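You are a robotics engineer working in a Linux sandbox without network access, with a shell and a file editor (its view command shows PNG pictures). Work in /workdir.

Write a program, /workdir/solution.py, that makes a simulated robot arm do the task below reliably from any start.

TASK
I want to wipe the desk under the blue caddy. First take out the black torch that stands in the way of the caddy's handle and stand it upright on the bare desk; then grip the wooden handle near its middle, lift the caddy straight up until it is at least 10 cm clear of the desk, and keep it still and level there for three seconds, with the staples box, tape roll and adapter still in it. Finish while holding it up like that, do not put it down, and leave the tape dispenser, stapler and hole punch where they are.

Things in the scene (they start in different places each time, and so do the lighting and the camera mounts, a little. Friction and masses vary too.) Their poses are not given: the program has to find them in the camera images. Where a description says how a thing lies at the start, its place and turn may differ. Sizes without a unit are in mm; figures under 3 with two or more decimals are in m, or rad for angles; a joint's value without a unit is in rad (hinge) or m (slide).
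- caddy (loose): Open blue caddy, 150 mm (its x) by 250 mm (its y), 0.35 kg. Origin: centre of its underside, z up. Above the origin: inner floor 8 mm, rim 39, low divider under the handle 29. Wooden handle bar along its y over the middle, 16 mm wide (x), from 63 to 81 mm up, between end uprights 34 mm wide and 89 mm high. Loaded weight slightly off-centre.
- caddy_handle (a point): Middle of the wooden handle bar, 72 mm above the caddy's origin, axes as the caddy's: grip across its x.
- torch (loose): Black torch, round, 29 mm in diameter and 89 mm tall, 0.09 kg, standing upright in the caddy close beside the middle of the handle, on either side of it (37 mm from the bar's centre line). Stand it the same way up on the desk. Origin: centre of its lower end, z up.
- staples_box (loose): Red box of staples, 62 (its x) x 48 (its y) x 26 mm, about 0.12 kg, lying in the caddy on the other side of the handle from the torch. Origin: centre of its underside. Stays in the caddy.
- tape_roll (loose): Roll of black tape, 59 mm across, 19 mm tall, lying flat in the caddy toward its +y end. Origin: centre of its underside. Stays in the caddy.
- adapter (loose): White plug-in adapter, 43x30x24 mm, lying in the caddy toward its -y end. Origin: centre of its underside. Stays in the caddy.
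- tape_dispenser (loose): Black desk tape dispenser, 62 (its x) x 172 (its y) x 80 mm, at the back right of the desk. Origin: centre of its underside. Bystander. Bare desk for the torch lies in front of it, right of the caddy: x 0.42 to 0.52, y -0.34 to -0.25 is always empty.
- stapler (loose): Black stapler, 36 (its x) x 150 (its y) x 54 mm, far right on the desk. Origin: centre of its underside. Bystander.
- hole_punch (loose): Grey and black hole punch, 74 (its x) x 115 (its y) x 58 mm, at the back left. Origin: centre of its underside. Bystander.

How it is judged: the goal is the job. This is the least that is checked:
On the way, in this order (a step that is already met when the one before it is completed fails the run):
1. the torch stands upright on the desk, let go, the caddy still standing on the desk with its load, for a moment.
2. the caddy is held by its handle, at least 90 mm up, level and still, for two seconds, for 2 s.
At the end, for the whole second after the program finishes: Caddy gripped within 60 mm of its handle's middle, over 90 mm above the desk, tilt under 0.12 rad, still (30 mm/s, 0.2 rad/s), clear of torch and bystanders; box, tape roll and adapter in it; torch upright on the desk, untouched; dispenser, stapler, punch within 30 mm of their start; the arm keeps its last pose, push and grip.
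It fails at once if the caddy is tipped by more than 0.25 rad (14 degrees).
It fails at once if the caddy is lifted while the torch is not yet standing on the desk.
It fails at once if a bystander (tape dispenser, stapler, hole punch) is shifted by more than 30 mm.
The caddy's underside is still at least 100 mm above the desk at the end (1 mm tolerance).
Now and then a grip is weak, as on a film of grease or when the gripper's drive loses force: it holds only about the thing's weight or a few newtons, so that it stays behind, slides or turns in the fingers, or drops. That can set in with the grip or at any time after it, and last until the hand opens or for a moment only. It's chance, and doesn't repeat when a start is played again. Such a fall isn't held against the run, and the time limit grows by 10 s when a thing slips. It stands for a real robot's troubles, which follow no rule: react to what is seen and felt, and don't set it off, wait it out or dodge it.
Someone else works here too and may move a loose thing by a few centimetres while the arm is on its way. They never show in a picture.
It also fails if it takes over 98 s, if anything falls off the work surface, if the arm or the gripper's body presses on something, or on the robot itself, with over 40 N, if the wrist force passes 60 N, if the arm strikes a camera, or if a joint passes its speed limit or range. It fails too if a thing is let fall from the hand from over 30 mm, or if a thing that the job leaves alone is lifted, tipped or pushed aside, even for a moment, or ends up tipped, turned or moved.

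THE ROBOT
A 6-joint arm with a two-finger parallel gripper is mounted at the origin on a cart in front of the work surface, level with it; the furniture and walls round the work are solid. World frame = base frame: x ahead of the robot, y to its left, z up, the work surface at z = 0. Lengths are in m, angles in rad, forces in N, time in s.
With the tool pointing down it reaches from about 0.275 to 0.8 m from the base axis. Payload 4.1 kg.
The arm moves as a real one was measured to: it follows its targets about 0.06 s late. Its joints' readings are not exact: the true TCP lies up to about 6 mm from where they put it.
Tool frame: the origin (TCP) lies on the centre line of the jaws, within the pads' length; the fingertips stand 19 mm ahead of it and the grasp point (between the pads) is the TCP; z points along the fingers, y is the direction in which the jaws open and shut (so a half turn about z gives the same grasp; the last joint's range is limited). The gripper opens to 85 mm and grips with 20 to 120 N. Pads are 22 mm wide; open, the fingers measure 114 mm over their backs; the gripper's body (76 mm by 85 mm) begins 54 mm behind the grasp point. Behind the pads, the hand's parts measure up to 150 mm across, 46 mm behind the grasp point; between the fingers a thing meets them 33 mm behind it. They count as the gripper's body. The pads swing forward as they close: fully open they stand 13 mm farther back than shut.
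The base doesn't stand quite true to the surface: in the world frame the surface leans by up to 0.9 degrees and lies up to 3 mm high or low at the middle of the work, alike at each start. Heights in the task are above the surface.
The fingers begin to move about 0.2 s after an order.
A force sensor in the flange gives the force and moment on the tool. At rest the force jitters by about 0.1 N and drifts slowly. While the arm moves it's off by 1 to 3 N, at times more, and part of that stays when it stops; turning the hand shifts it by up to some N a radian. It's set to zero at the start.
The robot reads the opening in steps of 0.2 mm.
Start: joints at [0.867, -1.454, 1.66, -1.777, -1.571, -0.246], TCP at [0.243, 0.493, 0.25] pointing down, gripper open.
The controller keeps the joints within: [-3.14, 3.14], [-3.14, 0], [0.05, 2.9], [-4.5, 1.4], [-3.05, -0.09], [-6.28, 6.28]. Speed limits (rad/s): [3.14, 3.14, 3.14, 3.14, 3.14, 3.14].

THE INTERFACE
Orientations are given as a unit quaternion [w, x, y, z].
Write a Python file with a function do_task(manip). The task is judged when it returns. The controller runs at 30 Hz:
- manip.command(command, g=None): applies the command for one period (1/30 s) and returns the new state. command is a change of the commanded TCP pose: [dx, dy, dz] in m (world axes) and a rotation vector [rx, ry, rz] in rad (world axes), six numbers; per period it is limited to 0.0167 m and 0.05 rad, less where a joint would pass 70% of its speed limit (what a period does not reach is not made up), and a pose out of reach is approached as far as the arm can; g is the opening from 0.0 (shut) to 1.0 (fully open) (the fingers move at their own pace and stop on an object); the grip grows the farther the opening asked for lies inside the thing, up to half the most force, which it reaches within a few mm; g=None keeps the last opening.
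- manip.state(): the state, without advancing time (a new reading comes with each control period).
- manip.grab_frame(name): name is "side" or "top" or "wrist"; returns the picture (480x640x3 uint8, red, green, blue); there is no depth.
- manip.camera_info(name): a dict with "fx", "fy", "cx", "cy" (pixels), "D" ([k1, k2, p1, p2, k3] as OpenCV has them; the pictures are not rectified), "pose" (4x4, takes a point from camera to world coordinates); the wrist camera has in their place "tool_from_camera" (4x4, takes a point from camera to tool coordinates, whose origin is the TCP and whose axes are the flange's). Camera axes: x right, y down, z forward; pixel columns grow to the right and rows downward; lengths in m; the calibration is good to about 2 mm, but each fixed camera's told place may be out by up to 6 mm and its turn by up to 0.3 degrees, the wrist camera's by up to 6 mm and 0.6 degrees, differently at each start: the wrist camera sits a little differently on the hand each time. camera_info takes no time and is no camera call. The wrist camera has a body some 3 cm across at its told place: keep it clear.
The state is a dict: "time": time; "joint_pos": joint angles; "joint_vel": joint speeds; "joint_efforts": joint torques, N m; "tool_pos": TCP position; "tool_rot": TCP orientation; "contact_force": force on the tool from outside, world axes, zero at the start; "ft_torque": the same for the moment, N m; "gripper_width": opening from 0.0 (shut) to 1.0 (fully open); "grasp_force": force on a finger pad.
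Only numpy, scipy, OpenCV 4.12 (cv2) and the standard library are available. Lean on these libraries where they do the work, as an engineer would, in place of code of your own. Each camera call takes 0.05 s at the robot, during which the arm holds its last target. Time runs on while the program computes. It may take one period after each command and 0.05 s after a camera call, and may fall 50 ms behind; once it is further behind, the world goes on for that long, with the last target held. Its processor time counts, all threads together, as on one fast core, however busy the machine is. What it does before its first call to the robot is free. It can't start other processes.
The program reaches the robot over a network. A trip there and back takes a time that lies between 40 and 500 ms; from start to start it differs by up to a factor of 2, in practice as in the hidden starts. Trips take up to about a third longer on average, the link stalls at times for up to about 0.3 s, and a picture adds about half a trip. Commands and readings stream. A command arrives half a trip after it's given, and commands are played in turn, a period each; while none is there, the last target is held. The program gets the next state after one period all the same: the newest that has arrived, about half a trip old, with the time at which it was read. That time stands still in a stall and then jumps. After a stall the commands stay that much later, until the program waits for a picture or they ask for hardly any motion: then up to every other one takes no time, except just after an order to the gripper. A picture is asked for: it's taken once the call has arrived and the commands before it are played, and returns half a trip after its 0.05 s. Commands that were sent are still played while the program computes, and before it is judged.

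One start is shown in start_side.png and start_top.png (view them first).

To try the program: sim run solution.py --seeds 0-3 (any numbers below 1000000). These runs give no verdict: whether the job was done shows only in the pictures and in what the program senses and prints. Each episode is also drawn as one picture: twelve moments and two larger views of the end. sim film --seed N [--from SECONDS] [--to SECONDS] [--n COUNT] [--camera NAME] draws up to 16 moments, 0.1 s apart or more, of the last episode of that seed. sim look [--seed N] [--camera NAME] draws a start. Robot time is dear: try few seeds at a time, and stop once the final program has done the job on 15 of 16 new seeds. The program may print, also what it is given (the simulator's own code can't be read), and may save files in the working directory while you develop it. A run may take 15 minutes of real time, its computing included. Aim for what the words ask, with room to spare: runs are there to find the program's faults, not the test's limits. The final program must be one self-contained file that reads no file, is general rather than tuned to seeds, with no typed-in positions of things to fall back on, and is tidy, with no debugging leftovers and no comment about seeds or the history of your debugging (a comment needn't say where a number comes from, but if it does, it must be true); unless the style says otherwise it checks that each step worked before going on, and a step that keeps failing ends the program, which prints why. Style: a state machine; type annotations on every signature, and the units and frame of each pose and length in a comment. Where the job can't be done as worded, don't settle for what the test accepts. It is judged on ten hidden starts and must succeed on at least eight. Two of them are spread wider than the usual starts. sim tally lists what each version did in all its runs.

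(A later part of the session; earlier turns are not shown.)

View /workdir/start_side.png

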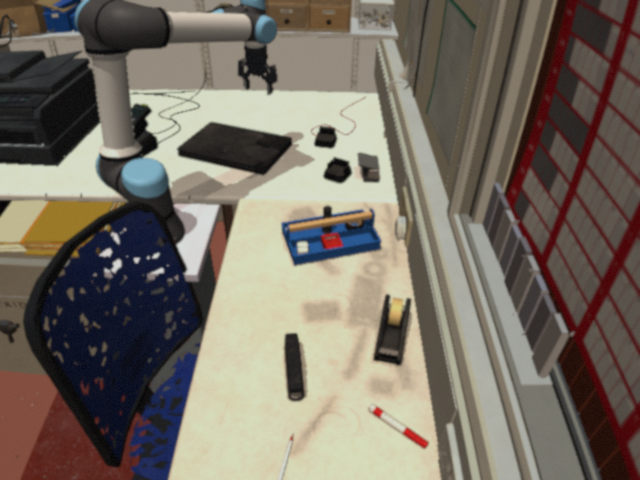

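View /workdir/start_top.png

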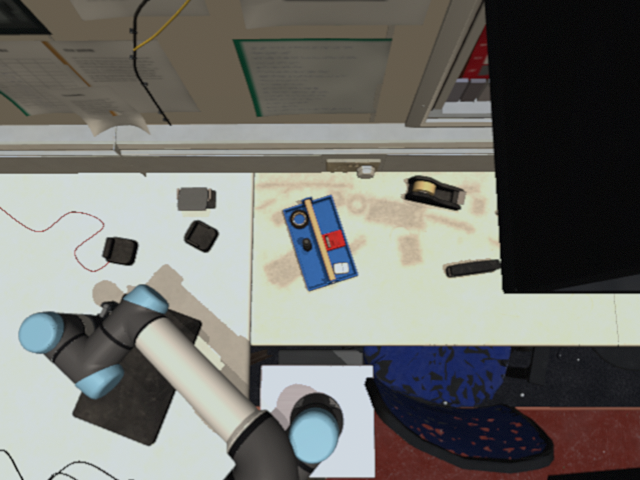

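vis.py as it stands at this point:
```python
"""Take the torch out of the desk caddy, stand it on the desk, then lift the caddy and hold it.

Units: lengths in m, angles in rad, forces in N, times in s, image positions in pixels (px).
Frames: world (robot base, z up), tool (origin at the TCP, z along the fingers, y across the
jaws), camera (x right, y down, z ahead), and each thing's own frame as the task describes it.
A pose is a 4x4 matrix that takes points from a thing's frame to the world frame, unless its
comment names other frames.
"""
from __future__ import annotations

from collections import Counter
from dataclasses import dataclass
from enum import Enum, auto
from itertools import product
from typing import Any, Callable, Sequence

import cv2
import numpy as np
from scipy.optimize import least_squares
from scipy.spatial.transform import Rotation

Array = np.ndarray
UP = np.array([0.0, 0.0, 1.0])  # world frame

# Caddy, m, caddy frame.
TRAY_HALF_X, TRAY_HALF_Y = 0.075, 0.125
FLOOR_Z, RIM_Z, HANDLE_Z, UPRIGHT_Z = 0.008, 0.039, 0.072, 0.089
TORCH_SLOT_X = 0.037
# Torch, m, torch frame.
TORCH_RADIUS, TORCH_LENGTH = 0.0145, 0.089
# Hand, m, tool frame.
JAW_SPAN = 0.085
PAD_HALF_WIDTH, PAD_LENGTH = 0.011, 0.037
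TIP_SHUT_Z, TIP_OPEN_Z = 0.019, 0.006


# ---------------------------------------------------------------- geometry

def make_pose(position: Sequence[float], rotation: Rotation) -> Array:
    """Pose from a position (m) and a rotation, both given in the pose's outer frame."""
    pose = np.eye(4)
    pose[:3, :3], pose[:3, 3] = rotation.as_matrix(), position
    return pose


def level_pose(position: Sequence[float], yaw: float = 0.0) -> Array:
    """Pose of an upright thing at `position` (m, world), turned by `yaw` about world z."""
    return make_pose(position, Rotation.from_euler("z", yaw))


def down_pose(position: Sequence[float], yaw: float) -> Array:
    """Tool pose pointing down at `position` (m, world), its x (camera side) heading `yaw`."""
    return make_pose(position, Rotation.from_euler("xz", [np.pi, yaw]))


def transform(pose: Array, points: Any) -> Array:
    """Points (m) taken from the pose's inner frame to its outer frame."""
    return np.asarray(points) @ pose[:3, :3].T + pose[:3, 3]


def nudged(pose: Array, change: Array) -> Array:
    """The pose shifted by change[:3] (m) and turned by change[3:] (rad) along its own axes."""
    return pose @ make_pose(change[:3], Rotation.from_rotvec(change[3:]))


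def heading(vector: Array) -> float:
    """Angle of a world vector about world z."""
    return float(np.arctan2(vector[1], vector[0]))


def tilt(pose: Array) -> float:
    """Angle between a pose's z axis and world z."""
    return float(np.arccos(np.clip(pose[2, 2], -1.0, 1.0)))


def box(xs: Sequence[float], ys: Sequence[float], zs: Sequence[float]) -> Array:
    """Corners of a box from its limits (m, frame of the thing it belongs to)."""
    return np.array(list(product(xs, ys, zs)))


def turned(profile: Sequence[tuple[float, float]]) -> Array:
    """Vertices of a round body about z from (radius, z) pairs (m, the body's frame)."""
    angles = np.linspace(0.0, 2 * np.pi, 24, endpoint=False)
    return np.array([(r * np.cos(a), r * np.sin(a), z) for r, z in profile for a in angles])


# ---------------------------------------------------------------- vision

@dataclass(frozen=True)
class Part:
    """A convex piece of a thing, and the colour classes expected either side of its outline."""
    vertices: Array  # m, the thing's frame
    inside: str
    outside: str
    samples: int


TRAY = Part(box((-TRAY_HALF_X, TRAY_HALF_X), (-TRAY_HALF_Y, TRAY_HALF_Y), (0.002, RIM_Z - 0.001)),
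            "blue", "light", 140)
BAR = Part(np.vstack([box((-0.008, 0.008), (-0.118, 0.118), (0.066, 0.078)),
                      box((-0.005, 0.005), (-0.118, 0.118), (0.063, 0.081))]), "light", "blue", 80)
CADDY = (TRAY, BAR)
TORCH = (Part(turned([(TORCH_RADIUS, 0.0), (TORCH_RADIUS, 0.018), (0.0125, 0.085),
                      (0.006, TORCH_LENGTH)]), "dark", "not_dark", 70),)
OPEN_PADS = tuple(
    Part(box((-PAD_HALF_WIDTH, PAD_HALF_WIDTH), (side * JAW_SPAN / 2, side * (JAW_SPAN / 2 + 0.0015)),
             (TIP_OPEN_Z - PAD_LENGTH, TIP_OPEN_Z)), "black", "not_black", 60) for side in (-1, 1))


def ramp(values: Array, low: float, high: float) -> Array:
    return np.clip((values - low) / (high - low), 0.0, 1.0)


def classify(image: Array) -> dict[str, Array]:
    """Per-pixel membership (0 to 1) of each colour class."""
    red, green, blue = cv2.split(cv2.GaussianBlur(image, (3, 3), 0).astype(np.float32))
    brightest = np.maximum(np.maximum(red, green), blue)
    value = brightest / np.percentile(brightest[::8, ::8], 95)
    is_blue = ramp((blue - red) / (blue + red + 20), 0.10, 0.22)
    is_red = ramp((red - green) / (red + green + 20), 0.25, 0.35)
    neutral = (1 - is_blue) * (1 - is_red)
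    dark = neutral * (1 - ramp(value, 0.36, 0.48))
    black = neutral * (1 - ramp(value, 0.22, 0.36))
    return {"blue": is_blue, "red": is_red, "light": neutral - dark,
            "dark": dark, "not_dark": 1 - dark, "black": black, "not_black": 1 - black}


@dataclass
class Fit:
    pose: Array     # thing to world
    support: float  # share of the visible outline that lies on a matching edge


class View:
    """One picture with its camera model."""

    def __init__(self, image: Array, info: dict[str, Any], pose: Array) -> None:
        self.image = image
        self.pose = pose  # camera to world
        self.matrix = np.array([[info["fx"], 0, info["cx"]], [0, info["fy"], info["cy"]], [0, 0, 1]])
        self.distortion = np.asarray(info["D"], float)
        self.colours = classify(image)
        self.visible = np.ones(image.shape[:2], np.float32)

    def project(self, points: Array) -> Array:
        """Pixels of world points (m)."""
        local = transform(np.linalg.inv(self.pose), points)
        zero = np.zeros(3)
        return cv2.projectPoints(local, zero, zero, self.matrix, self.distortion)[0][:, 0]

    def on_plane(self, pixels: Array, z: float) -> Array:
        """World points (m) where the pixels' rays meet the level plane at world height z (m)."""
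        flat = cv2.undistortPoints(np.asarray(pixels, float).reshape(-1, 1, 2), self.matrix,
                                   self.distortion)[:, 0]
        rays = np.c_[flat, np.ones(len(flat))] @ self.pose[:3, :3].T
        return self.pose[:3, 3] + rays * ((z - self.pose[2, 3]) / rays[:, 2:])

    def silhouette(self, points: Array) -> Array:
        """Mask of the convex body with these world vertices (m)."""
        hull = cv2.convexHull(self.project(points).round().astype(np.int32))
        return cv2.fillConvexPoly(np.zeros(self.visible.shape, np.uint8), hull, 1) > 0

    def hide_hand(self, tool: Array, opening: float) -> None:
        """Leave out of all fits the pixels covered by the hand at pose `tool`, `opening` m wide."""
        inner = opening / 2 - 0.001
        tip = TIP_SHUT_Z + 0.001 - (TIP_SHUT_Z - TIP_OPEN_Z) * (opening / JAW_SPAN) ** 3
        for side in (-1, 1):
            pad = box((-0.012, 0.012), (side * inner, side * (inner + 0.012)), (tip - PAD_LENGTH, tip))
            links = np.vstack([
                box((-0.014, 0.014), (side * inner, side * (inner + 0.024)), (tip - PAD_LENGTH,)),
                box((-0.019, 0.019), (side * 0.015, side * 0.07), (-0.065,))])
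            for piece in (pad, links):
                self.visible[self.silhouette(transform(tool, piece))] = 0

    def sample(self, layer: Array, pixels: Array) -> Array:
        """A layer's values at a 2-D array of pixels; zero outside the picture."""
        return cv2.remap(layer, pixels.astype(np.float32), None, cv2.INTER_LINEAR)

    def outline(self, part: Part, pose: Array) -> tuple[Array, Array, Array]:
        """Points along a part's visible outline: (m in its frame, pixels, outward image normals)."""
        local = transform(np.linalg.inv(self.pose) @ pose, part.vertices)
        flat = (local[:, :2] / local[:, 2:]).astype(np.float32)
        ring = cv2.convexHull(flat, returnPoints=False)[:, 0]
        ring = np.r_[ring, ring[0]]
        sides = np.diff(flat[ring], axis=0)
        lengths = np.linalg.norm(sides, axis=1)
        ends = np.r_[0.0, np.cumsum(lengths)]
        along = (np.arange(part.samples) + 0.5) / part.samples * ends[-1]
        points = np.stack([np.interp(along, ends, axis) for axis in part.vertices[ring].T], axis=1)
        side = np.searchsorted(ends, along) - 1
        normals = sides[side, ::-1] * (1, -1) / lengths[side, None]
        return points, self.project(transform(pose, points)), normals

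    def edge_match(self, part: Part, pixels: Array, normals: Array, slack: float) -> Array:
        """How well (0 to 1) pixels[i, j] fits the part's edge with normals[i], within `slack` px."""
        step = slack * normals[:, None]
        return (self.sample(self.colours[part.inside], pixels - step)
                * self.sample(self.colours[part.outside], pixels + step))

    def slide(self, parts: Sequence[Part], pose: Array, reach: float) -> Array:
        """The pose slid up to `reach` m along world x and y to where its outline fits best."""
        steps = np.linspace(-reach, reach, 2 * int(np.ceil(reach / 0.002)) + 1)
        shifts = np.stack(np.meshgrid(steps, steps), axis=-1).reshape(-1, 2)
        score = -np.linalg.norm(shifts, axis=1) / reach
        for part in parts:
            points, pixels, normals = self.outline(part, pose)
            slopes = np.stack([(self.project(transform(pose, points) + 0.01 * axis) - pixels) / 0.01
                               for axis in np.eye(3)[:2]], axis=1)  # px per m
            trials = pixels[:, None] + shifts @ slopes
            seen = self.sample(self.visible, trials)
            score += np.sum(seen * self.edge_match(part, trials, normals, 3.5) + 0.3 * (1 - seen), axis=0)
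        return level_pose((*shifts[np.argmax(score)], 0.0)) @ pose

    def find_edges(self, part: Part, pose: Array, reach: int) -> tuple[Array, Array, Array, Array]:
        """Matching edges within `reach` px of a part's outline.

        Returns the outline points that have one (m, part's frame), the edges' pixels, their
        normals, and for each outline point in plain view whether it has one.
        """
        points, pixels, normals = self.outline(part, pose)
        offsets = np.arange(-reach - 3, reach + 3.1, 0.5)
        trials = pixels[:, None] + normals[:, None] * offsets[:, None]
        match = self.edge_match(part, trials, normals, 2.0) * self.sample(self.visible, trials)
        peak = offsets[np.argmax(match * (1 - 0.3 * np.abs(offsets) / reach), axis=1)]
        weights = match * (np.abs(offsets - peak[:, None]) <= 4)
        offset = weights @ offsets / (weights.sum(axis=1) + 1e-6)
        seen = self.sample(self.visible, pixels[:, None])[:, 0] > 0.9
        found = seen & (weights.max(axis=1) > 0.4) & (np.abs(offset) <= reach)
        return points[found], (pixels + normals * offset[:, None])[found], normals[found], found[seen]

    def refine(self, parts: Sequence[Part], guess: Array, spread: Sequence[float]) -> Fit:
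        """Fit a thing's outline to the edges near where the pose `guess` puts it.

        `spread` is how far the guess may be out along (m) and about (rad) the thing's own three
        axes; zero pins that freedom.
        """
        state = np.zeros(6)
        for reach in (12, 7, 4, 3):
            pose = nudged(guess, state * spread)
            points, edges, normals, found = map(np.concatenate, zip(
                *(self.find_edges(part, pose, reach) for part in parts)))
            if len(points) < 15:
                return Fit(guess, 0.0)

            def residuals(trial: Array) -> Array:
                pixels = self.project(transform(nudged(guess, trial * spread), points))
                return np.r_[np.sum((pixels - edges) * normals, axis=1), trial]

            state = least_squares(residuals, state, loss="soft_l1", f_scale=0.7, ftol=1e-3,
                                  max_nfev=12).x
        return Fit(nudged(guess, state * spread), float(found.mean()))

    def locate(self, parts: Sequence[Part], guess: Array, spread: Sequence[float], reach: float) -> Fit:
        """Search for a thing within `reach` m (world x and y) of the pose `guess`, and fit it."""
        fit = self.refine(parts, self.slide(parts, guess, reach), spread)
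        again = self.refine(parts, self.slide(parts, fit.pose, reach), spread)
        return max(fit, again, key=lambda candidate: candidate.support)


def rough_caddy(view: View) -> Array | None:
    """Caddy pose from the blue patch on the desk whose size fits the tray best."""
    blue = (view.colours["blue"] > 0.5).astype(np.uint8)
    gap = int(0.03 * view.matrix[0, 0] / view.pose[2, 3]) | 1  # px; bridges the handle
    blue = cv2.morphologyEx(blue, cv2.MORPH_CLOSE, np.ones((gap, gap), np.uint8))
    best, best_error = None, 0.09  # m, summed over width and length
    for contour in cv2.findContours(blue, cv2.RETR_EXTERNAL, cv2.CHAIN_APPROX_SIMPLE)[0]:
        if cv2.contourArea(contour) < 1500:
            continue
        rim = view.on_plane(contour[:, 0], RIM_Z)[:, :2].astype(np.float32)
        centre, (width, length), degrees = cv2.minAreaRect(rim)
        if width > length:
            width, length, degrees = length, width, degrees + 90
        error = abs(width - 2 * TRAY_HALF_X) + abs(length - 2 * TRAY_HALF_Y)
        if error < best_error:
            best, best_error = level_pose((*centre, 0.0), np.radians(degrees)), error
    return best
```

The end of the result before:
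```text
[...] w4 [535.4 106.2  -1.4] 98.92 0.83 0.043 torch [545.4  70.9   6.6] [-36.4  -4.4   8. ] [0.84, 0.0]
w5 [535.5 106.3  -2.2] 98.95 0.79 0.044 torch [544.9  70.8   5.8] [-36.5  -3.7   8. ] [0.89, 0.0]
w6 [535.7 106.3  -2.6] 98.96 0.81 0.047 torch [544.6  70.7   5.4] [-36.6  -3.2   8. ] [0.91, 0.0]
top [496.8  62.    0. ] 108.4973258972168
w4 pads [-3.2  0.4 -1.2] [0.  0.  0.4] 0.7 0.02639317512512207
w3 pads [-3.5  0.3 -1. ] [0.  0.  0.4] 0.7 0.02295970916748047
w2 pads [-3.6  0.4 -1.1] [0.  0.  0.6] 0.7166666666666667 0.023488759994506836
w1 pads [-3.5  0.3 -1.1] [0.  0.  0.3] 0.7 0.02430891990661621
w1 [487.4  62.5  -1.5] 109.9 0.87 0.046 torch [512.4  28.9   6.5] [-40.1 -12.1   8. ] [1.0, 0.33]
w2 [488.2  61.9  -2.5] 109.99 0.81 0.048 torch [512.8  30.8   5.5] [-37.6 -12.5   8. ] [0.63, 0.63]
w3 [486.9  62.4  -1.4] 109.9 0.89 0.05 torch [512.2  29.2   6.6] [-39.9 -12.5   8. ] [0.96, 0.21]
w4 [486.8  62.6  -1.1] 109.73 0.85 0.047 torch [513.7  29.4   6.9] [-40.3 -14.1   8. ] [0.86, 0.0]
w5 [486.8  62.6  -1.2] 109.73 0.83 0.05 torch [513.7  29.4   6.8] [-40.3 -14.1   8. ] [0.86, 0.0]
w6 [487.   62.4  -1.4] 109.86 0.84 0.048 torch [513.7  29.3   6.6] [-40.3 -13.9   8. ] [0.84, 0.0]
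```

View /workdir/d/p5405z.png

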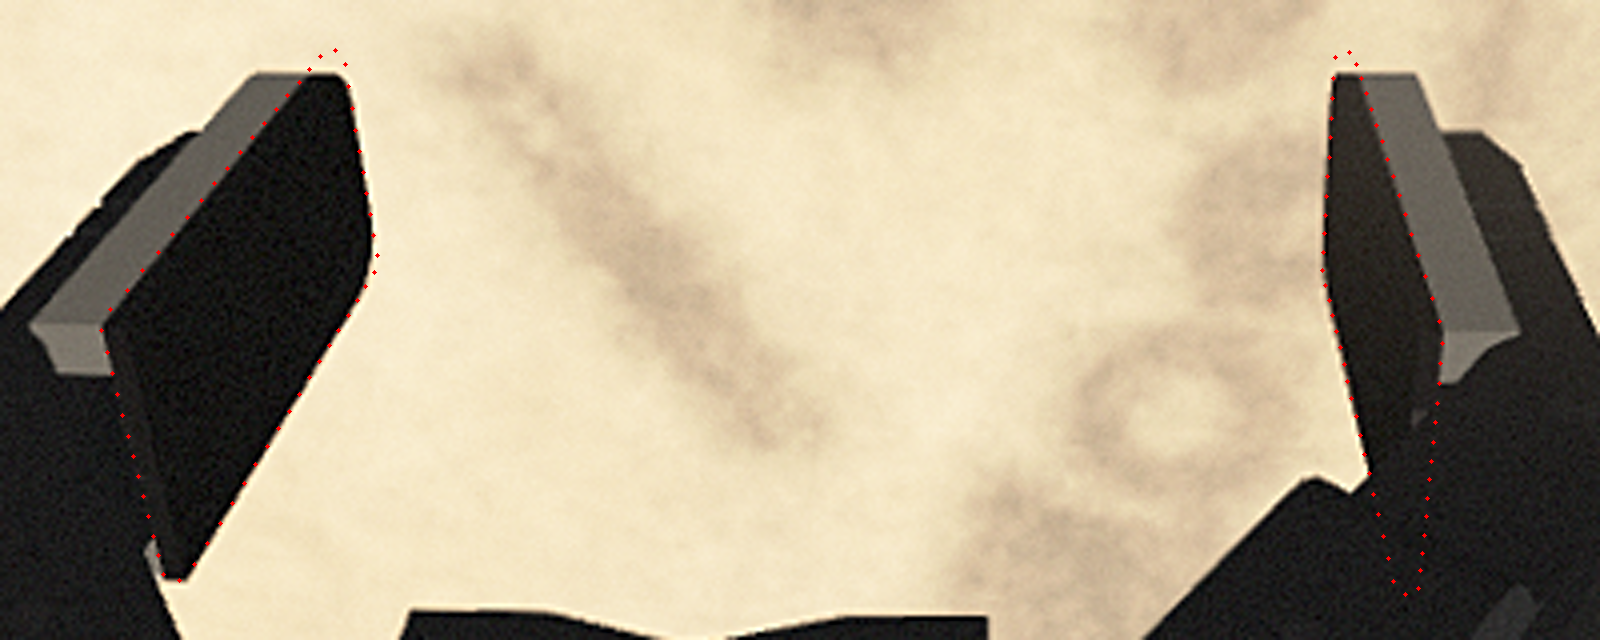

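```bash
cd /workdir; python3 - <<'E'
s=open('vis.py').read()
a=s.index('OPEN_PADS = tuple('); b=s.index('def ramp')
s=s[:a]+'''PAD_SHAPE = ((PAD_HALF_WIDTH, TIP_OPEN_Z - PAD_LENGTH), (PAD_HALF_WIDTH, TIP_OPEN_Z - 0.003),
             (PAD_HALF_WIDTH - 0.002, TIP_OPEN_Z))  # (half width, z), m, tool frame
OPEN_PADS = tuple(
    Part(np.vstack([box((-x, x), (side * JAW_SPAN / 2, side * (JAW_SPAN / 2 + 0.0015)), (z,))
                    for x, z in PAD_SHAPE]), "black", "not_black", 60) for side in (-1, 1))


'''+s[b:]
open('vis.py','w').write(s)
E
cat > ctl.py <<'E'


def find_caddy(view: View, guess: Array) -> Fit:
    """Fit the caddy standing on the desk within a few centimetres of the pose `guess`."""
    return view.locate(CADDY, guess, (0.01, 0.01, 0.01, 0, 0, 0.1), 0.04)


def find_standing_torch(view: View, guess: Array, reach: float) -> Fit:
    """Fit the torch standing at the height of the pose `guess`, within `reach` m of it."""
    return view.locate(TORCH, guess, (0.01, 0.01, 0, 0, 0, 0), reach)


def find_lying_torch(view: View, guess: Array, reach: float) -> Fit:
    """Fit the torch lying within `reach` m of the pose `guess`, which is a lying_pose."""
    return view.locate(TORCH, guess, (0, 0.01, 0.01, 0.2, 0, 0), reach)


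def lying_pose(middle: Sequence[float], yaw: float) -> Array:
    """Pose of the torch lying with its middle at `middle` (m, world), its top heading `yaw`."""
    turn = Rotation.from_euler("yz", [np.pi / 2, yaw])
    return make_pose(middle, turn) @ level_pose((0.0, 0.0, -TORCH_LENGTH / 2))


def dark_patches(mask: Array, smallest: int, largest: int) -> list[Array]:
    """Pixels of each connected patch of `mask` with an area (px) in the given range."""
    mask = cv2.morphologyEx(mask.astype(np.uint8), cv2.MORPH_OPEN, np.ones((5, 5), np.uint8))
    count, labels, stats, _ = cv2.connectedComponentsWithStats(mask)
    return [np.argwhere(labels == label)[:, ::-1] for label in range(1, count)
            if smallest <= stats[label, cv2.CC_STAT_AREA] <= largest]


def find_loose_torch(view: View, near: Array, desk_z: float) -> Fit:
    """Fit the torch, standing or lying, on the desk around the world point `near` (m)."""
    fits = [find_standing_torch(view, level_pose((*near[:2], desk_z)), 0.03)]
    for pixels in dark_patches(view.colours["dark"] * view.visible > 0.5, 1200, 9000):
        points = view.on_plane(pixels, desk_z + TORCH_RADIUS)
        middle = points.mean(axis=0)
        if np.linalg.norm(middle[:2] - near[:2]) < 0.08:
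            yaw = heading(np.linalg.eigh(np.cov(points[:, :2].T))[1][:, -1])
            fits += [find_lying_torch(view, lying_pose(middle, yaw + turn), 0.01) for turn in (0, np.pi)]
    return max(fits, key=lambda fit: fit.support)


# ---------------------------------------------------------------- arm

class Arm:
    """Streams motions to the robot and takes pictures. Tool poses are tool to world."""

    def __init__(self, manip: Any) -> None:
        self.manip = manip
        self.state = manip.state()
        self.target = self.pose
        self.mount = np.array(manip.camera_info("wrist")["tool_from_camera"])  # camera to tool

    @property
    def pose(self) -> Array:
        """Measured tool pose."""
        return make_pose(self.state["tool_pos"], Rotation.from_quat(np.roll(self.state["tool_rot"], -1)))

    @property
    def opening(self) -> float:
        """Distance between the pads, m."""
        return self.state["gripper_width"] * JAW_SPAN

    @property
    def force(self) -> Array:
        """Outside force on the tool, N, world frame."""
        return np.asarray(self.state["contact_force"])

    def step(self, pose: Array, opening: float | None = None) -> None:
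        """Command a tool pose, and optionally an opening (m), for one period."""
        turn = Rotation.from_matrix(pose[:3, :3] @ self.target[:3, :3].T).as_rotvec()
        self.state = self.manip.command(np.r_[pose[:3, 3] - self.target[:3, 3], turn],
                                        None if opening is None else opening / JAW_SPAN)
        self.target = pose

    def wait(self, seconds: float, until: Callable[[], bool] = lambda: False) -> bool:
        """Hold still for `seconds`, or until the condition holds. Returns whether it does."""
        for _ in range(round(seconds / PERIOD)):
            if until():
                break
            self.step(self.target)
        return until()

    def move(self, *poses: Array, speed: float = TRAVEL_SPEED,
             stop: Callable[[], bool] = lambda: False) -> bool:
        """Move through tool poses at up to `speed` m/s, rounding the corners between them.

        Returns False if `stop` ended the motion early.
        """
        start = self.target
        legs, begin, end = [], 0.0, 0.0
        for first, second in zip((start, *poses), poses):
            shift = second[:3, 3] - first[:3, 3]
            turn = Rotation.from_matrix(second[:3, :3] @ first[:3, :3].T).as_rotvec()
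            distance = np.linalg.norm(shift)
            duration = max(np.pi / 2 * distance / speed, np.pi / 2 * np.linalg.norm(turn) / TURN_SPEED,
                           np.pi * np.sqrt(distance / (2 * ACCELERATION)), 0.2)
            legs.append((begin, duration, shift, turn))
            end = max(end, begin + duration)
            begin += duration - min(CORNER_OVERLAP, duration / 4)
        for time in np.arange(PERIOD, end + PERIOD, PERIOD):
            position, rotation = start[:3, 3], Rotation.from_matrix(start[:3, :3])
            for begin, duration, shift, turn in legs:
                done = (1 - np.cos(np.pi * np.clip((time - begin) / duration, 0, 1))) / 2
                position, rotation = position + done * shift, Rotation.from_rotvec(done * turn) * rotation
            self.step(make_pose(position, rotation))
            if stop():
                return False
        return True

    def approach(self, pose: Array) -> bool:
        """Move slowly to a tool pose; if something is in the way, go back and return False."""
        start, rest = self.target, self.force

        def blocked() -> bool:
            return bool(np.linalg.norm(self.force - rest) > BUMP_FORCE)

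        if self.move(pose, speed=APPROACH_SPEED, stop=blocked) and not self.wait(0.2, blocked):
            return True
        self.move(start)
        return False

    def touch_down(self, lowest: float, force: float) -> bool:
        """Lower the tool until it meets `force` N, at most to TCP height `lowest` (m, world).

        The command never runs more than TOUCH_LEAD ahead of the reading, which bounds the push
        however late the readings come. Returns whether contact was felt.
        """
        rest, offset = self.force[2], self.pose[2, 3] - self.target[2, 3]
        for _ in range(round(12.0 / PERIOD)):
            height = self.pose[2, 3] - offset
            if self.force[2] - rest > force:
                self.move(raised(self.target, height - self.target[2, 3]))
                return True
            if height < lowest + 0.0003:
                break
            goal = max(self.target[2, 3] - TOUCH_SPEED * PERIOD, height - TOUCH_LEAD, lowest)
            self.step(raised(self.target, min(goal - self.target[2, 3], 0.0)))
        return False

    def open(self, opening: float = JAW_SPAN) -> None:
        """Open the fingers to `opening` m and wait for them."""
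        self.step(self.target, opening)
        if not self.wait(3.0, lambda: self.opening > opening - 0.002):
            raise TaskFailed("the fingers do not open")

    def grip(self, thickness: float) -> bool:
        """Close on a thing `thickness` m thick. Returns whether it is held firmly."""
        self.step(self.target, 0.0)
        self.wait(3.0, lambda: self.state["grasp_force"] > FIRM_GRIP or self.opening < 0.002)
        self.wait(0.3)
        return self.holds(thickness) and self.state["grasp_force"] > FIRM_GRIP

    def holds(self, thickness: float) -> bool:
        """Whether the pads stand as far apart as a thing `thickness` m thick keeps them."""
        return abs(self.opening - thickness) < 0.006

    def look(self, camera: str = "wrist") -> View:
        """Let the arm come to rest and take a picture."""
        self.wait(0.2)
        image = self.manip.grab_frame(camera)
        self.state = self.manip.state()
        info = self.manip.camera_info(camera)
        if camera != "wrist":
            return View(image, info, np.array(info["pose"]))
        view = View(image, info, self.pose @ self.mount)
        view.hide_hand(self.pose, self.opening)
        return view

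    def calibrate(self) -> bool:
        """Correct the wrist camera's mount from where it sees the fully open pads."""
        self.wait(0.2)
        view = View(self.manip.grab_frame("wrist"), self.manip.camera_info("wrist"), self.mount)
        pads = view.locate(OPEN_PADS, np.eye(4), (0.006, 0.006, 0.006, 0, 0, 0.005), 0.01)
        if pads.support < MIN_SUPPORT or np.linalg.norm(pads.pose[:3, 3]) > 0.012:
            return False
        self.mount = np.linalg.inv(pads.pose) @ self.mount
        return True


# ---------------------------------------------------------------- the task

class TaskFailed(Exception):
    """The job cannot go on; the message says why."""


class State(Enum):
    FIND_CADDY = auto()
    CALIBRATE = auto()
    FIND_TORCH = auto()
    GRIP_TORCH = auto()
    CARRY_TORCH = auto()
    PLACE_TORCH = auto()
    SEARCH_DESK = auto()
    FIND_HANDLE = auto()
    GRIP_HANDLE = auto()
    LIFT_CADDY = auto()
    HOLD_CADDY = auto()
    SET_CADDY_DOWN = auto()
    DONE = auto()


class Job:
    """The state machine. Each state's method does one step, checks it and names the next state."""

    def __init__(self, manip: Any) -> None:
        self.arm = Arm(manip)
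        self.home = self.arm.pose  # tool pose that leaves the desk in the top camera's view
        self.first_view = self.arm.look("top")
        self.failures: Counter[State] = Counter()
        self.state = State.FIND_CADDY
        self.calibrated = False
        self.torch_stands = False
        self.caddy = np.eye(4)        # caddy to world, as last seen on the desk
        self.torch = np.eye(4)        # torch to world, as last seen out of the hand
        self.torch_grip = np.eye(4)   # tool to torch
        self.torch_goal = np.eye(4)   # torch to world, where it is to be let go
        self.handle_grip = np.eye(4)  # tool to world, as the handle was gripped on the desk
        self.caddy_in_hand = np.eye(4)  # caddy to tool, as gripped

    def run(self) -> None:
        steps: dict[State, Callable[[], State]] = {
            State.FIND_CADDY: self.find_caddy, State.CALIBRATE: self.calibrate,
            State.FIND_TORCH: self.find_torch, State.GRIP_TORCH: self.grip_torch,
            State.CARRY_TORCH: self.carry_torch, State.PLACE_TORCH: self.place_torch,
            State.SEARCH_DESK: self.search_desk, State.FIND_HANDLE: self.find_handle,
            State.GRIP_HANDLE: self.grip_handle, State.LIFT_CADDY: self.lift_caddy,
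            State.HOLD_CADDY: self.hold_caddy, State.SET_CADDY_DOWN: self.set_caddy_down}
        while self.state is not State.DONE:
            self.state = steps[self.state]()

    def retry(self, reason: str, then: State) -> State:
        """Count a failure of the present state and go to `then`, or give up."""
        self.failures[self.state] += 1
        if self.failures[self.state] >= MAX_FAILURES:
            raise TaskFailed(f"{self.state.name} failed {MAX_FAILURES} times, last because {reason}")
        print(f"{self.arm.state['time']:.1f} s, {self.state.name}: {reason}; next {then.name}")
        return then

    def travel(self, pose: Array) -> None:
        """Go to a tool pose, above everything on the desk."""
        start = self.arm.target
        route = [raised(end, SAFE_Z - end[2, 3]) for end in (start, pose) if end[2, 3] < SAFE_Z]
        # Both ends keep the camera off the robot's side, so the wrist never winds up.
        yaws = heading(start[:, 0]), heading(pose[:, 0])
        if abs(yaws[1] - yaws[0]) > 0.9 * np.pi:
            middle = (start[:3, 3] + pose[:3, 3]) / 2
            route.insert(int(start[2, 3] < SAFE_Z),
                         down_pose((*middle[:2], max(middle[2], SAFE_Z)), float(np.mean(yaws))))
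        self.arm.move(*route, pose)

    def survey(self, yaw: float) -> View | None:
        """Look down on the whole caddy, the camera heading `yaw`, and update its pose."""
        self.travel(viewpoint(self.caddy[:3, 3], yaw))
        view = self.arm.look()
        rough = rough_caddy(view)
        guesses = [self.caddy] if rough is None else [self.caddy, facing_away(rough)]
        fit = max((find_caddy(view, guess) for guess in guesses), key=lambda fit: fit.support)
        if fit.support < MIN_SUPPORT:
            return None
        self.caddy = fit.pose
        return view

    def torch_side_yaw(self) -> float:
        """Heading from the handle toward the side of the caddy that the torch is on."""
        side = transform(np.linalg.inv(self.caddy), self.torch[:3, 3])[0]
        return heading(np.sign(side) * self.caddy[:, 0])

    def torch_from_caddy(self) -> float:
        """How far the torch's middle is outside the tray, m; negative inside."""
        middle = transform(np.linalg.inv(self.caddy) @ self.torch, TORCH_LENGTH / 2 * UP)
        return float(np.max(np.abs(middle[:2]) - (TRAY_HALF_X, TRAY_HALF_Y)))

    def find_caddy(self) -> State:
        """Place the caddy roughly from the top camera, and the torch opposite the red box."""
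        if self.failures:
            self.travel(self.home)
        view = self.arm.look("top") if self.failures else self.first_view
        rough = rough_caddy(view)
        if rough is None:
            return self.retry("the top camera does not show the caddy", State.FIND_CADDY)
        self.caddy = facing_away(rough)
        if self.torch_stands:
            return State.FIND_HANDLE
        red = [view.colours["red"][view.silhouette(transform(self.caddy, box(
            (0, side * TRAY_HALF_X), (-TRAY_HALF_Y, TRAY_HALF_Y), (RIM_Z,))))].sum() for side in (-1, 1)]
        self.torch = self.caddy @ level_pose((np.sign(red[0] - red[1]) * TORCH_SLOT_X, 0.0, FLOOR_Z))
        return State.FIND_TORCH if self.calibrated else State.CALIBRATE

    def calibrate(self) -> State:
        """Find the wrist camera's true mount, with the desk behind the pads."""
        pose = viewpoint(self.caddy[:3, 3], self.torch_side_yaw())
        self.travel(raised(pose, 0.03 * self.failures[State.CALIBRATE]))
        self.calibrated = self.arm.calibrate()
        if not self.calibrated:
            return self.retry("the wrist camera does not show the pads", State.CALIBRATE)
        return State.FIND_TORCH

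    def find_torch(self) -> State:
        """Find the torch standing in the caddy."""
        view = self.survey(self.torch_side_yaw())
        if view is None:
            return self.retry("the caddy is not under the hand", State.FIND_CADDY)
        slots = [self.caddy @ level_pose((side * TORCH_SLOT_X, 0.0, FLOOR_Z)) for side in (-1, 1)]
        fit = max((find_standing_torch(view, slot, 0.05) for slot in slots), key=lambda fit: fit.support)
        if fit.support < TORCH_SUPPORT:
            return self.retry("no torch stands in the caddy", State.SEARCH_DESK)
        self.torch = fit.pose
        return State.GRIP_TORCH

    def plan_torch_move(self) -> None:
        """Choose the grip on the torch and where it goes.

        A standing torch goes straight to the bare spot. A lying one is first laid on that spot,
        where there is room to take it at a slant and swing it upright.
        """
        spot = np.array([*BARE_SPOT, self.caddy[2, 3]])
        if tilt(self.torch) < 0.1:
            yaw = self.torch_side_yaw() if self.torch_from_caddy() < 0 else heading(self.arm.target[:, 0])
            self.torch = level_pose(self.torch[:3, 3], yaw)
            self.torch_grip = down_pose((0.0, 0.0, TORCH_GRIP_Z), 0.0)
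            self.torch_goal = level_pose(spot, yaw)
            return
        laid = lying_pose(spot + TORCH_RADIUS * UP, LAID_YAW)
        if np.linalg.norm(laid[:3, 3] - self.torch[:3, 3]) < 0.04 and laid[:3, 2] @ self.torch[:3, 2] > 0.9:
            self.torch_grip = make_pose((-0.009, 0.0, 0.062), Rotation.from_euler("y", 3 * np.pi / 4))
            self.torch_goal = level_pose(spot, LAID_YAW)
        else:
            self.torch_grip = make_pose((-0.008, 0.0, 0.042), Rotation.from_euler("y", np.pi / 2))
            if abs(heading((self.torch @ self.torch_grip)[:, 0])) > np.pi / 2:
                self.torch_grip = nudged(self.torch_grip, np.array([0, 0, 0, 0, 0, np.pi]))
            self.torch_goal = laid

    def grip_torch(self) -> State:
        """Bring the pads around the torch, looking again at each stage, and close them."""
        lost = State.FIND_TORCH if self.torch_from_caddy() < 0 else State.SEARCH_DESK
        find = find_standing_torch if tilt(self.torch) < 0.1 else find_lying_torch
        self.plan_torch_move()
        self.travel(backed_off(self.torch @ self.torch_grip))
        for reach in (0.04, 0.015):
            fit = find(self.arm.look(), self.torch, reach)
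            if fit.support < TORCH_SUPPORT:
                return self.retry("the torch is no longer where it was seen", lost)
            moved = np.linalg.norm(fit.pose[:3, 3] - self.torch[:3, 3])
            self.torch = fit.pose
            if moved > 0.012:
                return self.retry("the torch has been moved", lost)
            if not self.arm.approach(self.torch @ self.torch_grip):
                return self.retry("the fingers met something", lost)
        if not self.arm.grip(TORCH_THICKNESS):
            self.arm.open()
            return self.retry("the torch is not held firmly", lost)
        return State.CARRY_TORCH

    def torch_lost(self) -> bool:
        return not self.arm.holds(TORCH_THICKNESS)

    def carry_torch(self) -> State:
        """Lift the torch clear of what lies on its way and take it over the bare spot."""
        start, goal = self.arm.target, self.torch_goal @ self.torch_grip
        across = transform(np.linalg.inv(self.caddy), [start[:3, 3], goal[:3, 3]])[:, 0]
        away_from_handle = across[1] / across[0] > 1 and tilt(self.torch) < 0.1
        clearance = (RIM_Z if away_from_handle else UPRIGHT_Z) + 0.025
        height = goal[2, 3] + clearance
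        self.arm.move(raised(start, height - start[2, 3]), raised(goal, clearance),
                      raised(goal, PLACE_HOVER), stop=self.torch_lost)
        if not self.torch_lost():
            return State.PLACE_TORCH
        left_behind = self.torch_from_caddy() < 0 and np.linalg.norm(
            self.arm.pose[:2, 3] - start[:2, 3]) < 0.03
        self.arm.move(raised(self.arm.target, 0.03))
        self.arm.open()
        return self.retry("the torch slipped out", State.FIND_TORCH if left_behind else State.SEARCH_DESK)

    def place_torch(self) -> State:
        """Feel the torch down onto the desk, let go, and check how it ended up."""
        goal = self.torch_goal @ self.torch_grip
        slid = 0.0  # m, out of the hand along the torch
        if tilt(self.torch_goal) < 0.1:
            view = self.arm.look()
            held = self.arm.pose @ np.linalg.inv(self.torch_grip)
            fit = max((view.refine(TORCH, raised(held, -slip), (0.001, 0.001, 0.01, 0, 0, 0))
                       for slip in (0.0, 0.012, 0.024)), key=lambda fit: fit.support)
            slid = held[2, 3] - fit.pose[2, 3] if fit.support > MIN_SUPPORT else PLACE_HOVER
        self.arm.move(raised(goal, min(max(slid, 0.0) + DESK_MARGIN, PLACE_HOVER)), stop=self.torch_lost)
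        self.arm.wait(0.4)
        if not self.torch_lost():
            self.arm.touch_down(goal[2, 3] - DESK_MARGIN, TOUCH_FORCE)
        self.arm.open(RELEASE_OPENING)
        self.arm.move(backed_off(self.arm.target), speed=0.15)
        self.arm.open()
        find = find_standing_torch if tilt(self.torch_goal) < 0.1 else find_lying_torch
        fit = find(self.arm.look(), self.torch_goal, 0.03)
        if fit.support < TORCH_SUPPORT:
            return self.retry("the torch is not as it was set down", State.SEARCH_DESK)
        self.torch = fit.pose
        self.torch_stands = tilt(self.torch) < 0.1
        return State.FIND_HANDLE if self.torch_stands else State.GRIP_TORCH

    def search_desk(self) -> State:
        """Find a dropped torch: a new dark patch in the top view, then a close look at it."""
        self.travel(self.home)
        view = self.arm.look("top")
        new = view.colours["dark"] - self.first_view.colours["dark"] > 0.5
        places = [view.on_plane(pixels, TORCH_RADIUS).mean(axis=0) for pixels in dark_patches(new, 50, 600)]
        places = [place for place in places if 0.3 < np.linalg.norm(place[:2]) < 0.78]
        for place in sorted(places, key=lambda place: np.linalg.norm(place[:2] - BARE_SPOT))[:2]:
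            self.travel(viewpoint(place, 0.0))
            fit = find_loose_torch(self.arm.look(), place, self.caddy[2, 3])
            if fit.support < TORCH_SUPPORT:
                continue
            self.torch = fit.pose
            upright, distance = tilt(self.torch) < 0.1, self.torch_from_caddy()
            if distance < 0 and upright:
                return State.FIND_TORCH
            if distance < 0.03:
                raise TaskFailed("the torch fell in or against the caddy, where the fingers do not fit")
            self.torch_stands = upright and distance > 0.08
            return State.FIND_HANDLE if self.torch_stands else State.GRIP_TORCH
        return self.retry("the torch is nowhere on the desk", State.FIND_TORCH)

    def find_handle(self) -> State:
        """Measure the caddy afresh, looking along its handle."""
        if self.survey(heading(self.caddy[:, 1])) is None:
            return self.retry("the caddy is not under the hand", State.FIND_CADDY)
        return State.GRIP_HANDLE

    def grip_handle(self) -> State:
        """Bring the pads around the handle's middle, looking again at each stage, and close them."""
        grip = down_pose((0.0, 0.0, HANDLE_Z - 0.002), np.pi / 2)  # tool to caddy
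        self.arm.move(backed_off(self.caddy @ grip))
        # From the grip itself only the long sides are in view, which say nothing about caddy y.
        for spread, reach in (((0.01, 0.01, 0.005, 0, 0, 0.1), 0.04), ((0.01, 0, 0.002, 0, 0, 0.1), 0.0)):
            view = self.arm.look()
            fit = view.locate(CADDY, self.caddy, spread, reach) if reach else view.refine(
                CADDY, self.caddy, spread)
            moved = np.linalg.norm(fit.pose[:3, 3] - self.caddy[:3, 3])
            if fit.support < MIN_SUPPORT or moved > 0.012:
                return self.retry("the caddy has been moved", State.FIND_HANDLE)
            self.caddy = fit.pose
            if not self.arm.approach(self.caddy @ grip):
                return self.retry("the fingers met something", State.FIND_HANDLE)
        self.handle_grip = self.arm.target
        if self.arm.grip(HANDLE_THICKNESS):
            fit = self.arm.look().refine(CADDY, self.caddy, HANGING_SPREAD)
            if fit.support > MIN_SUPPORT:
                self.caddy_in_hand = np.linalg.inv(self.arm.pose) @ fit.pose
                return State.LIFT_CADDY
        self.arm.open()
        return self.retry("the handle is not held firmly", State.FIND_HANDLE)

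    def handle_loose(self) -> bool:
        return not self.arm.holds(HANDLE_THICKNESS) or self.arm.state["grasp_force"] < FIRM_GRIP / 2

    def hanging_caddy(self) -> Array | None:
        """The caddy's pose in the world if it hangs level and as it was gripped, else None."""
        view = self.arm.look()
        expected = self.arm.pose @ self.caddy_in_hand
        fit = view.refine(CADDY, expected, HANGING_SPREAD)
        sound = (fit.support > MIN_SUPPORT and expected[2, 3] - fit.pose[2, 3] < MAX_SLIDE
                 and tilt(fit.pose) < MAX_TILT and not self.handle_loose())
        return fit.pose if sound else None

    def lift_caddy(self) -> State:
        """Lift straight up, first just off the desk to see that the caddy comes along."""
        for height in (TRIAL_LIFT, FULL_LIFT):
            lifted = self.arm.move(raised(self.handle_grip, height), speed=LIFT_SPEED, stop=self.handle_loose)
            if not lifted or self.hanging_caddy() is None:
                return self.retry("the caddy slipped", State.SET_CADDY_DOWN)
        return State.HOLD_CADDY

    def hold_caddy(self) -> State:
        """Keep watch until the caddy has hung still, level and high enough for HOLD_TIME."""
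        still_pose, still_since = self.caddy, 0.0
        while True:
            pose = self.hanging_caddy()
            if pose is None or transform(pose, TRAY.vertices)[:, 2].min() - self.caddy[2, 3] < 0.11:
                return self.retry("the caddy slipped", State.SET_CADDY_DOWN)
            if np.abs(transform(pose, TRAY.vertices) - transform(still_pose, TRAY.vertices)).max() > 0.003:
                still_pose, still_since = pose, self.arm.state["time"]
            elif self.arm.state["time"] - still_since > HOLD_TIME:
                return State.DONE

    def set_caddy_down(self) -> State:
        """After a slip, return the caddy to the desk if it is still in the hand, and let go."""
        def dropped() -> bool:
            return not self.arm.holds(HANDLE_THICKNESS)

        if self.arm.target[2, 3] > self.handle_grip[2, 3] + PLACE_HOVER and not dropped():
            self.arm.move(raised(self.handle_grip, PLACE_HOVER), speed=LIFT_SPEED, stop=dropped)
        self.arm.wait(0.4)
        if not dropped():
            self.arm.touch_down(self.handle_grip[2, 3], SET_DOWN_FORCE)
        self.arm.open()
        return State.FIND_HANDLE


def do_task(manip: Any) -> None:
    try:
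        Job(manip).run()
    except TaskFailed as failure:
        print(f"Stopped: {failure}.")
    else:
        print("Done: the torch stands on the desk and the caddy is held up, level and still.")
E
python3 - <<'E'
s=open('/workdir/vis.py').read()
s=s.replace('''TIP_SHUT_Z, TIP_OPEN_Z = 0.019, 0.006
''','''TIP_SHUT_Z, TIP_OPEN_Z = 0.019, 0.006

# Grips.
TORCH_THICKNESS, HANDLE_THICKNESS = 0.027, 0.016  # m between the pads
TORCH_GRIP_Z = 0.069      # m, torch frame
RELEASE_OPENING = 0.05    # m
FIRM_GRIP = 30.0          # N on a pad

# Places and heights, m, world frame.
BARE_SPOT = (0.47, -0.29)  # in the patch of desk that the task says is always empty
LAID_YAW = np.pi / 2       # rad; heading of a fallen torch's top when it is laid on that spot
SAFE_Z = 0.13              # TCP height at which the fingers pass over everything
SURVEY_Z = 0.22            # TCP height from which the wrist camera sees the whole caddy
STANDOFF = 0.06            # along the fingers, before and after a grip
PLACE_HOVER = 0.04         # over the desk, enough for a thing that has slid in the fingers
DESK_MARGIN = 0.010        # how far the desk may lie from its estimated height
TRIAL_LIFT, FULL_LIFT = 0.015, 0.13

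# Motion.
PERIOD = 1 / 30                                               # s
TRAVEL_SPEED, LIFT_SPEED, APPROACH_SPEED = 0.35, 0.12, 0.07   # m/s
TURN_SPEED = 1.3                                              # rad/s
ACCELERATION = 0.8                                            # m/s^2
CORNER_OVERLAP = 0.15                                         # s
TOUCH_SPEED, TOUCH_LEAD = 0.010, 0.002                        # m/s, m
TOUCH_FORCE, SET_DOWN_FORCE, BUMP_FORCE = 4.0, 9.0, 12.0      # N

# Checks.
MIN_SUPPORT, TORCH_SUPPORT = 0.5, 0.7  # share of an outline that must lie on matching edges
HANGING_SPREAD = (0.003, 0, 0.01, 0.1, 0.1, 0.05)  # m and rad, caddy frame; play in the grip
MAX_SLIDE, MAX_TILT = 0.007, 0.07      # m, rad
HOLD_TIME = 3.2                        # s
MAX_FAILURES = 4                       # of any one state
''')
s=s.replace('''def heading(''','''def raised(pose: Array, height: float) -> Array:
    """The pose moved `height` m up world z."""
    return level_pose(height * UP) @ pose


def backed_off(tool: Array) -> Array:
    """The tool pose drawn back by STANDOFF along its fingers."""
    return tool @ level_pose((0.0, 0.0, -STANDOFF))


def viewpoint(point: Array, yaw: float) -> Array:
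    """Tool pose from which the wrist camera, heading `yaw`, looks down on a world point (m)."""
    return down_pose((point[0], point[1], SURVEY_Z), yaw)


def facing_away(caddy: Array) -> Array:
    """Of the caddy's two look-alike poses, the one whose y axis points away from the robot."""
    return caddy if caddy[0, 1] > 0 else caddy @ level_pose((0.0, 0.0, 0.0), np.pi)


def heading(''')
open('/workdir/solution.py','w').write(s+open('/workdir/ctl.py').read())
E
cat > hooks.py <<'E'

# ======== development hooks
import pickle, os, time as _t
np.set_printoptions(precision=1,suppress=True,linewidth=200)
_L={'views':[],'trace':[]}
def _nm(p): return 'caddy' if p is CADDY else 'torch' if p is TORCH else 'pads'
_depth=[0]
def _wrap(name):
    f=getattr(View,name)
    def g(self,parts,*a):
        _depth[0]+=1; r=f(self,parts,*a); _depth[0]-=1
        if not _depth[0]:
            if not hasattr(self,'_i'):
                self._i=len(_L['views']); _L['views'].append(dict(im=self.image,pose=self.pose,fits=[],st=_J[0].state.name,s=_J[0].arm.state,mount=_J[0].arm.mount))
            _L['views'][self._i]['fits'].append((_nm(parts),r.pose,r.support))
            if VERB: print(f'   v{self._i} {_nm(parts)} {r.pose[:3,3]*1e3} yaw {np.degrees(heading(r.pose[:,0])):.1f} tilt {tilt(r.pose):.3f} sup {r.support:.2f}')
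        return r
    setattr(View,name,g)
_wrap('locate');_wrap('refine')
_J=[None]
_step=Arm.step
def step(self,pose,opening=None):
    _step(self,pose,opening); s=self.state
    _L['trace'].append([s['time'],*pose[:3,3],*s['tool_pos'],*s['contact_force'],self.opening,s['grasp_force'],_J[0].state.value,*s['joint_pos']])
    if INJECT: INJECT(self)
Arm.step=step
for _s in State:
    if _s is State.DONE: continue
    def mk(f,n):
        def g(self):
            a=self.arm
            if VERB: print(f"{a.state['time']:.1f} {n} tcp {a.pose[:3,3]*1e3} F {a.force} w {a.opening*1e3:.1f} gf {a.state['grasp_force']:.0f}")
            return f(self)
        return g
    setattr(Job,_s.name.lower(),mk(getattr(Job,_s.name.lower()),_s.name))
_init=Job.__init__
def init(self,m): _J[0]=self; self.state=State.FIND_CADDY; _init(self,m)
Job.__init__=init
_do=do_task
def do_task(m):
    try: _do(m)
    finally:
        _L['info']=m.camera_info('wrist'); _L['top']=_J[0].first_view.image; _L['topinfo']=m.camera_info('top')
        k=int(m.camera_info('top')['pose'][0,3]*1e6)%100000; print('log',k); pickle.dump(_L,open(f'd/r{k}.pkl','wb'))
VERB=True; INJECT=None
E
cat solution.py hooks.py > dev.py; sim run dev.py --seeds 1
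```

```text
seed 1: ran (28.24 s, 0.81 s of it while the program computed)
  peaks (forces smoothed over 0.04 s; joint_speed as a share of its limit): {'wrist_N': 2.41, 'joint_speed': 0.25}
  printed:
    0.5 FIND_CADDY tcp [243.1 493.4 250.3] F [-0.1  0.2 -0.1] w 85.0 gf 0
    0.5 CALIBRATE tcp [243.1 493.4 250.3] F [-0.1  0.2 -0.1] w 85.0 gf 0
       v0 pads [-1.4 -4.5 -2.9] yaw -0.0 tilt 0.000 sup 0.77
    3.8 FIND_TORCH tcp [535.4 113.1 220.2] F [-6.8  5.1 -0.2] w 85.0 gf 0
       v1 caddy [537.1 107.1  -2.5] yaw -81.0 tilt 0.000 sup 0.85
       v1 caddy [537.1 107.1  -2.5] yaw -81.0 tilt 0.000 sup 0.85
       v1 torch [502.3 139.4   5.5] yaw -81.0 tilt 0.000 sup 0.41
       v1 torch [544.5  70.4   5.5] yaw -81.0 tilt 0.000 sup 1.00
    5.2 GRIP_TORCH tcp [537.3 110.7 220. ] F [-7.   5.4  0.1] w 85.0 gf 0
       v2 torch [544.4  69.1   5.5] yaw -81.0 tilt 0.000 sup 0.90
       v3 torch [544.3  67.8   5.5] yaw -81.0 tilt 0.000 sup 0.60
    9.1 s, GRIP_TORCH: the torch is no longer where it was seen; next FIND_TORCH
    9.1 FIND_TORCH tcp [544.4  69.1  74.5] F [-6.7  5.2  0.3] w 85.0 gf 0
       v4 caddy [537.  107.4  -3.1] yaw -81.0 tilt 0.000 sup 0.85
       v4 caddy [537.  107.4  -3.1] yaw -81.0 tilt 0.000 sup 0.85
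       v4 torch [502.2 139.3   4.9] yaw -81.0 tilt 0.000 sup 0.43
       v4 torch [544.4  70.5   4.9] yaw -81.0 tilt 0.000 sup 1.00
    11.1 GRIP_TORCH tcp [537.1 107.1 220. ] F [-6.3  4.9 -0.1] w 85.0 gf 0
       v5 torch [544.4  69.5   4.9] yaw -81.0 tilt 0.000 sup 0.94
       v6 torch [544.2  68.4   4.9] yaw -81.0 tilt 0.000 sup 0.63
    15.1 s, GRIP_TORCH: the torch is no longer where it was seen; next FIND_TORCH
    15.1 FIND_TORCH tcp [544.4  69.5  74. ] F [-6.8  5.2  0.1] w 85.0 gf 0
       v7 caddy [537.  107.4  -3. ] yaw -81.0 tilt 0.000 sup 0.85
       v7 caddy [537.  107.4  -3. ] yaw -81.0 tilt 0.000 sup 0.85
       v7 torch [502.1 139.1   5. ] yaw -81.0 tilt 0.000 sup 0.43
       v7 torch [544.3  70.5   5. ] yaw -81.0 tilt 0.000 sup 1.00
    17.0 GRIP_TORCH tcp [537.  107.4 220. ] F [-6.8  4.8 -0.1] w 85.0 gf 0
       v8 torch [544.4  69.5   5. ] yaw -81.0 tilt 0.000 sup 0.94
       v9 torch [544.2  68.3   5. ] yaw -81.0 tilt 0.000 sup 0.63
    20.9 s, GRIP_TORCH: the torch is no longer where it was seen; next FIND_TORCH
    20.9 FIND_TORCH tcp [544.4  69.5  74. ] F [-6.6  4.8  0.1] w 85.0 gf 0
       v10 caddy [537.  107.4  -3. ] yaw -81.0 tilt 0.000 sup 0.85
       v10 caddy [537.  107.4  -3. ] yaw -81.0 tilt 0.000 sup 0.85
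       v10 torch [502.3 139.    5. ] yaw -81.0 tilt 0.000 sup 0.37
       v10 torch [544.4  70.5   5. ] yaw -81.0 tilt 0.000 sup 1.00
    22.8 GRIP_TORCH tcp [537.  107.3 220. ] F [-6.6  5.1 -0. ] w 85.0 gf 0
       v11 torch [544.4  69.4   5. ] yaw -81.0 tilt 0.000 sup 0.93
       v12 torch [544.2  68.3   5. ] yaw -81.0 tilt 0.000 sup 0.61
    Stopped: GRIP_TORCH failed 4 times, last because the torch is no longer where it was seen.
    log 53571
seed 1 drawn, picture: /workdir/pics/film_4_1.png
1 run
```

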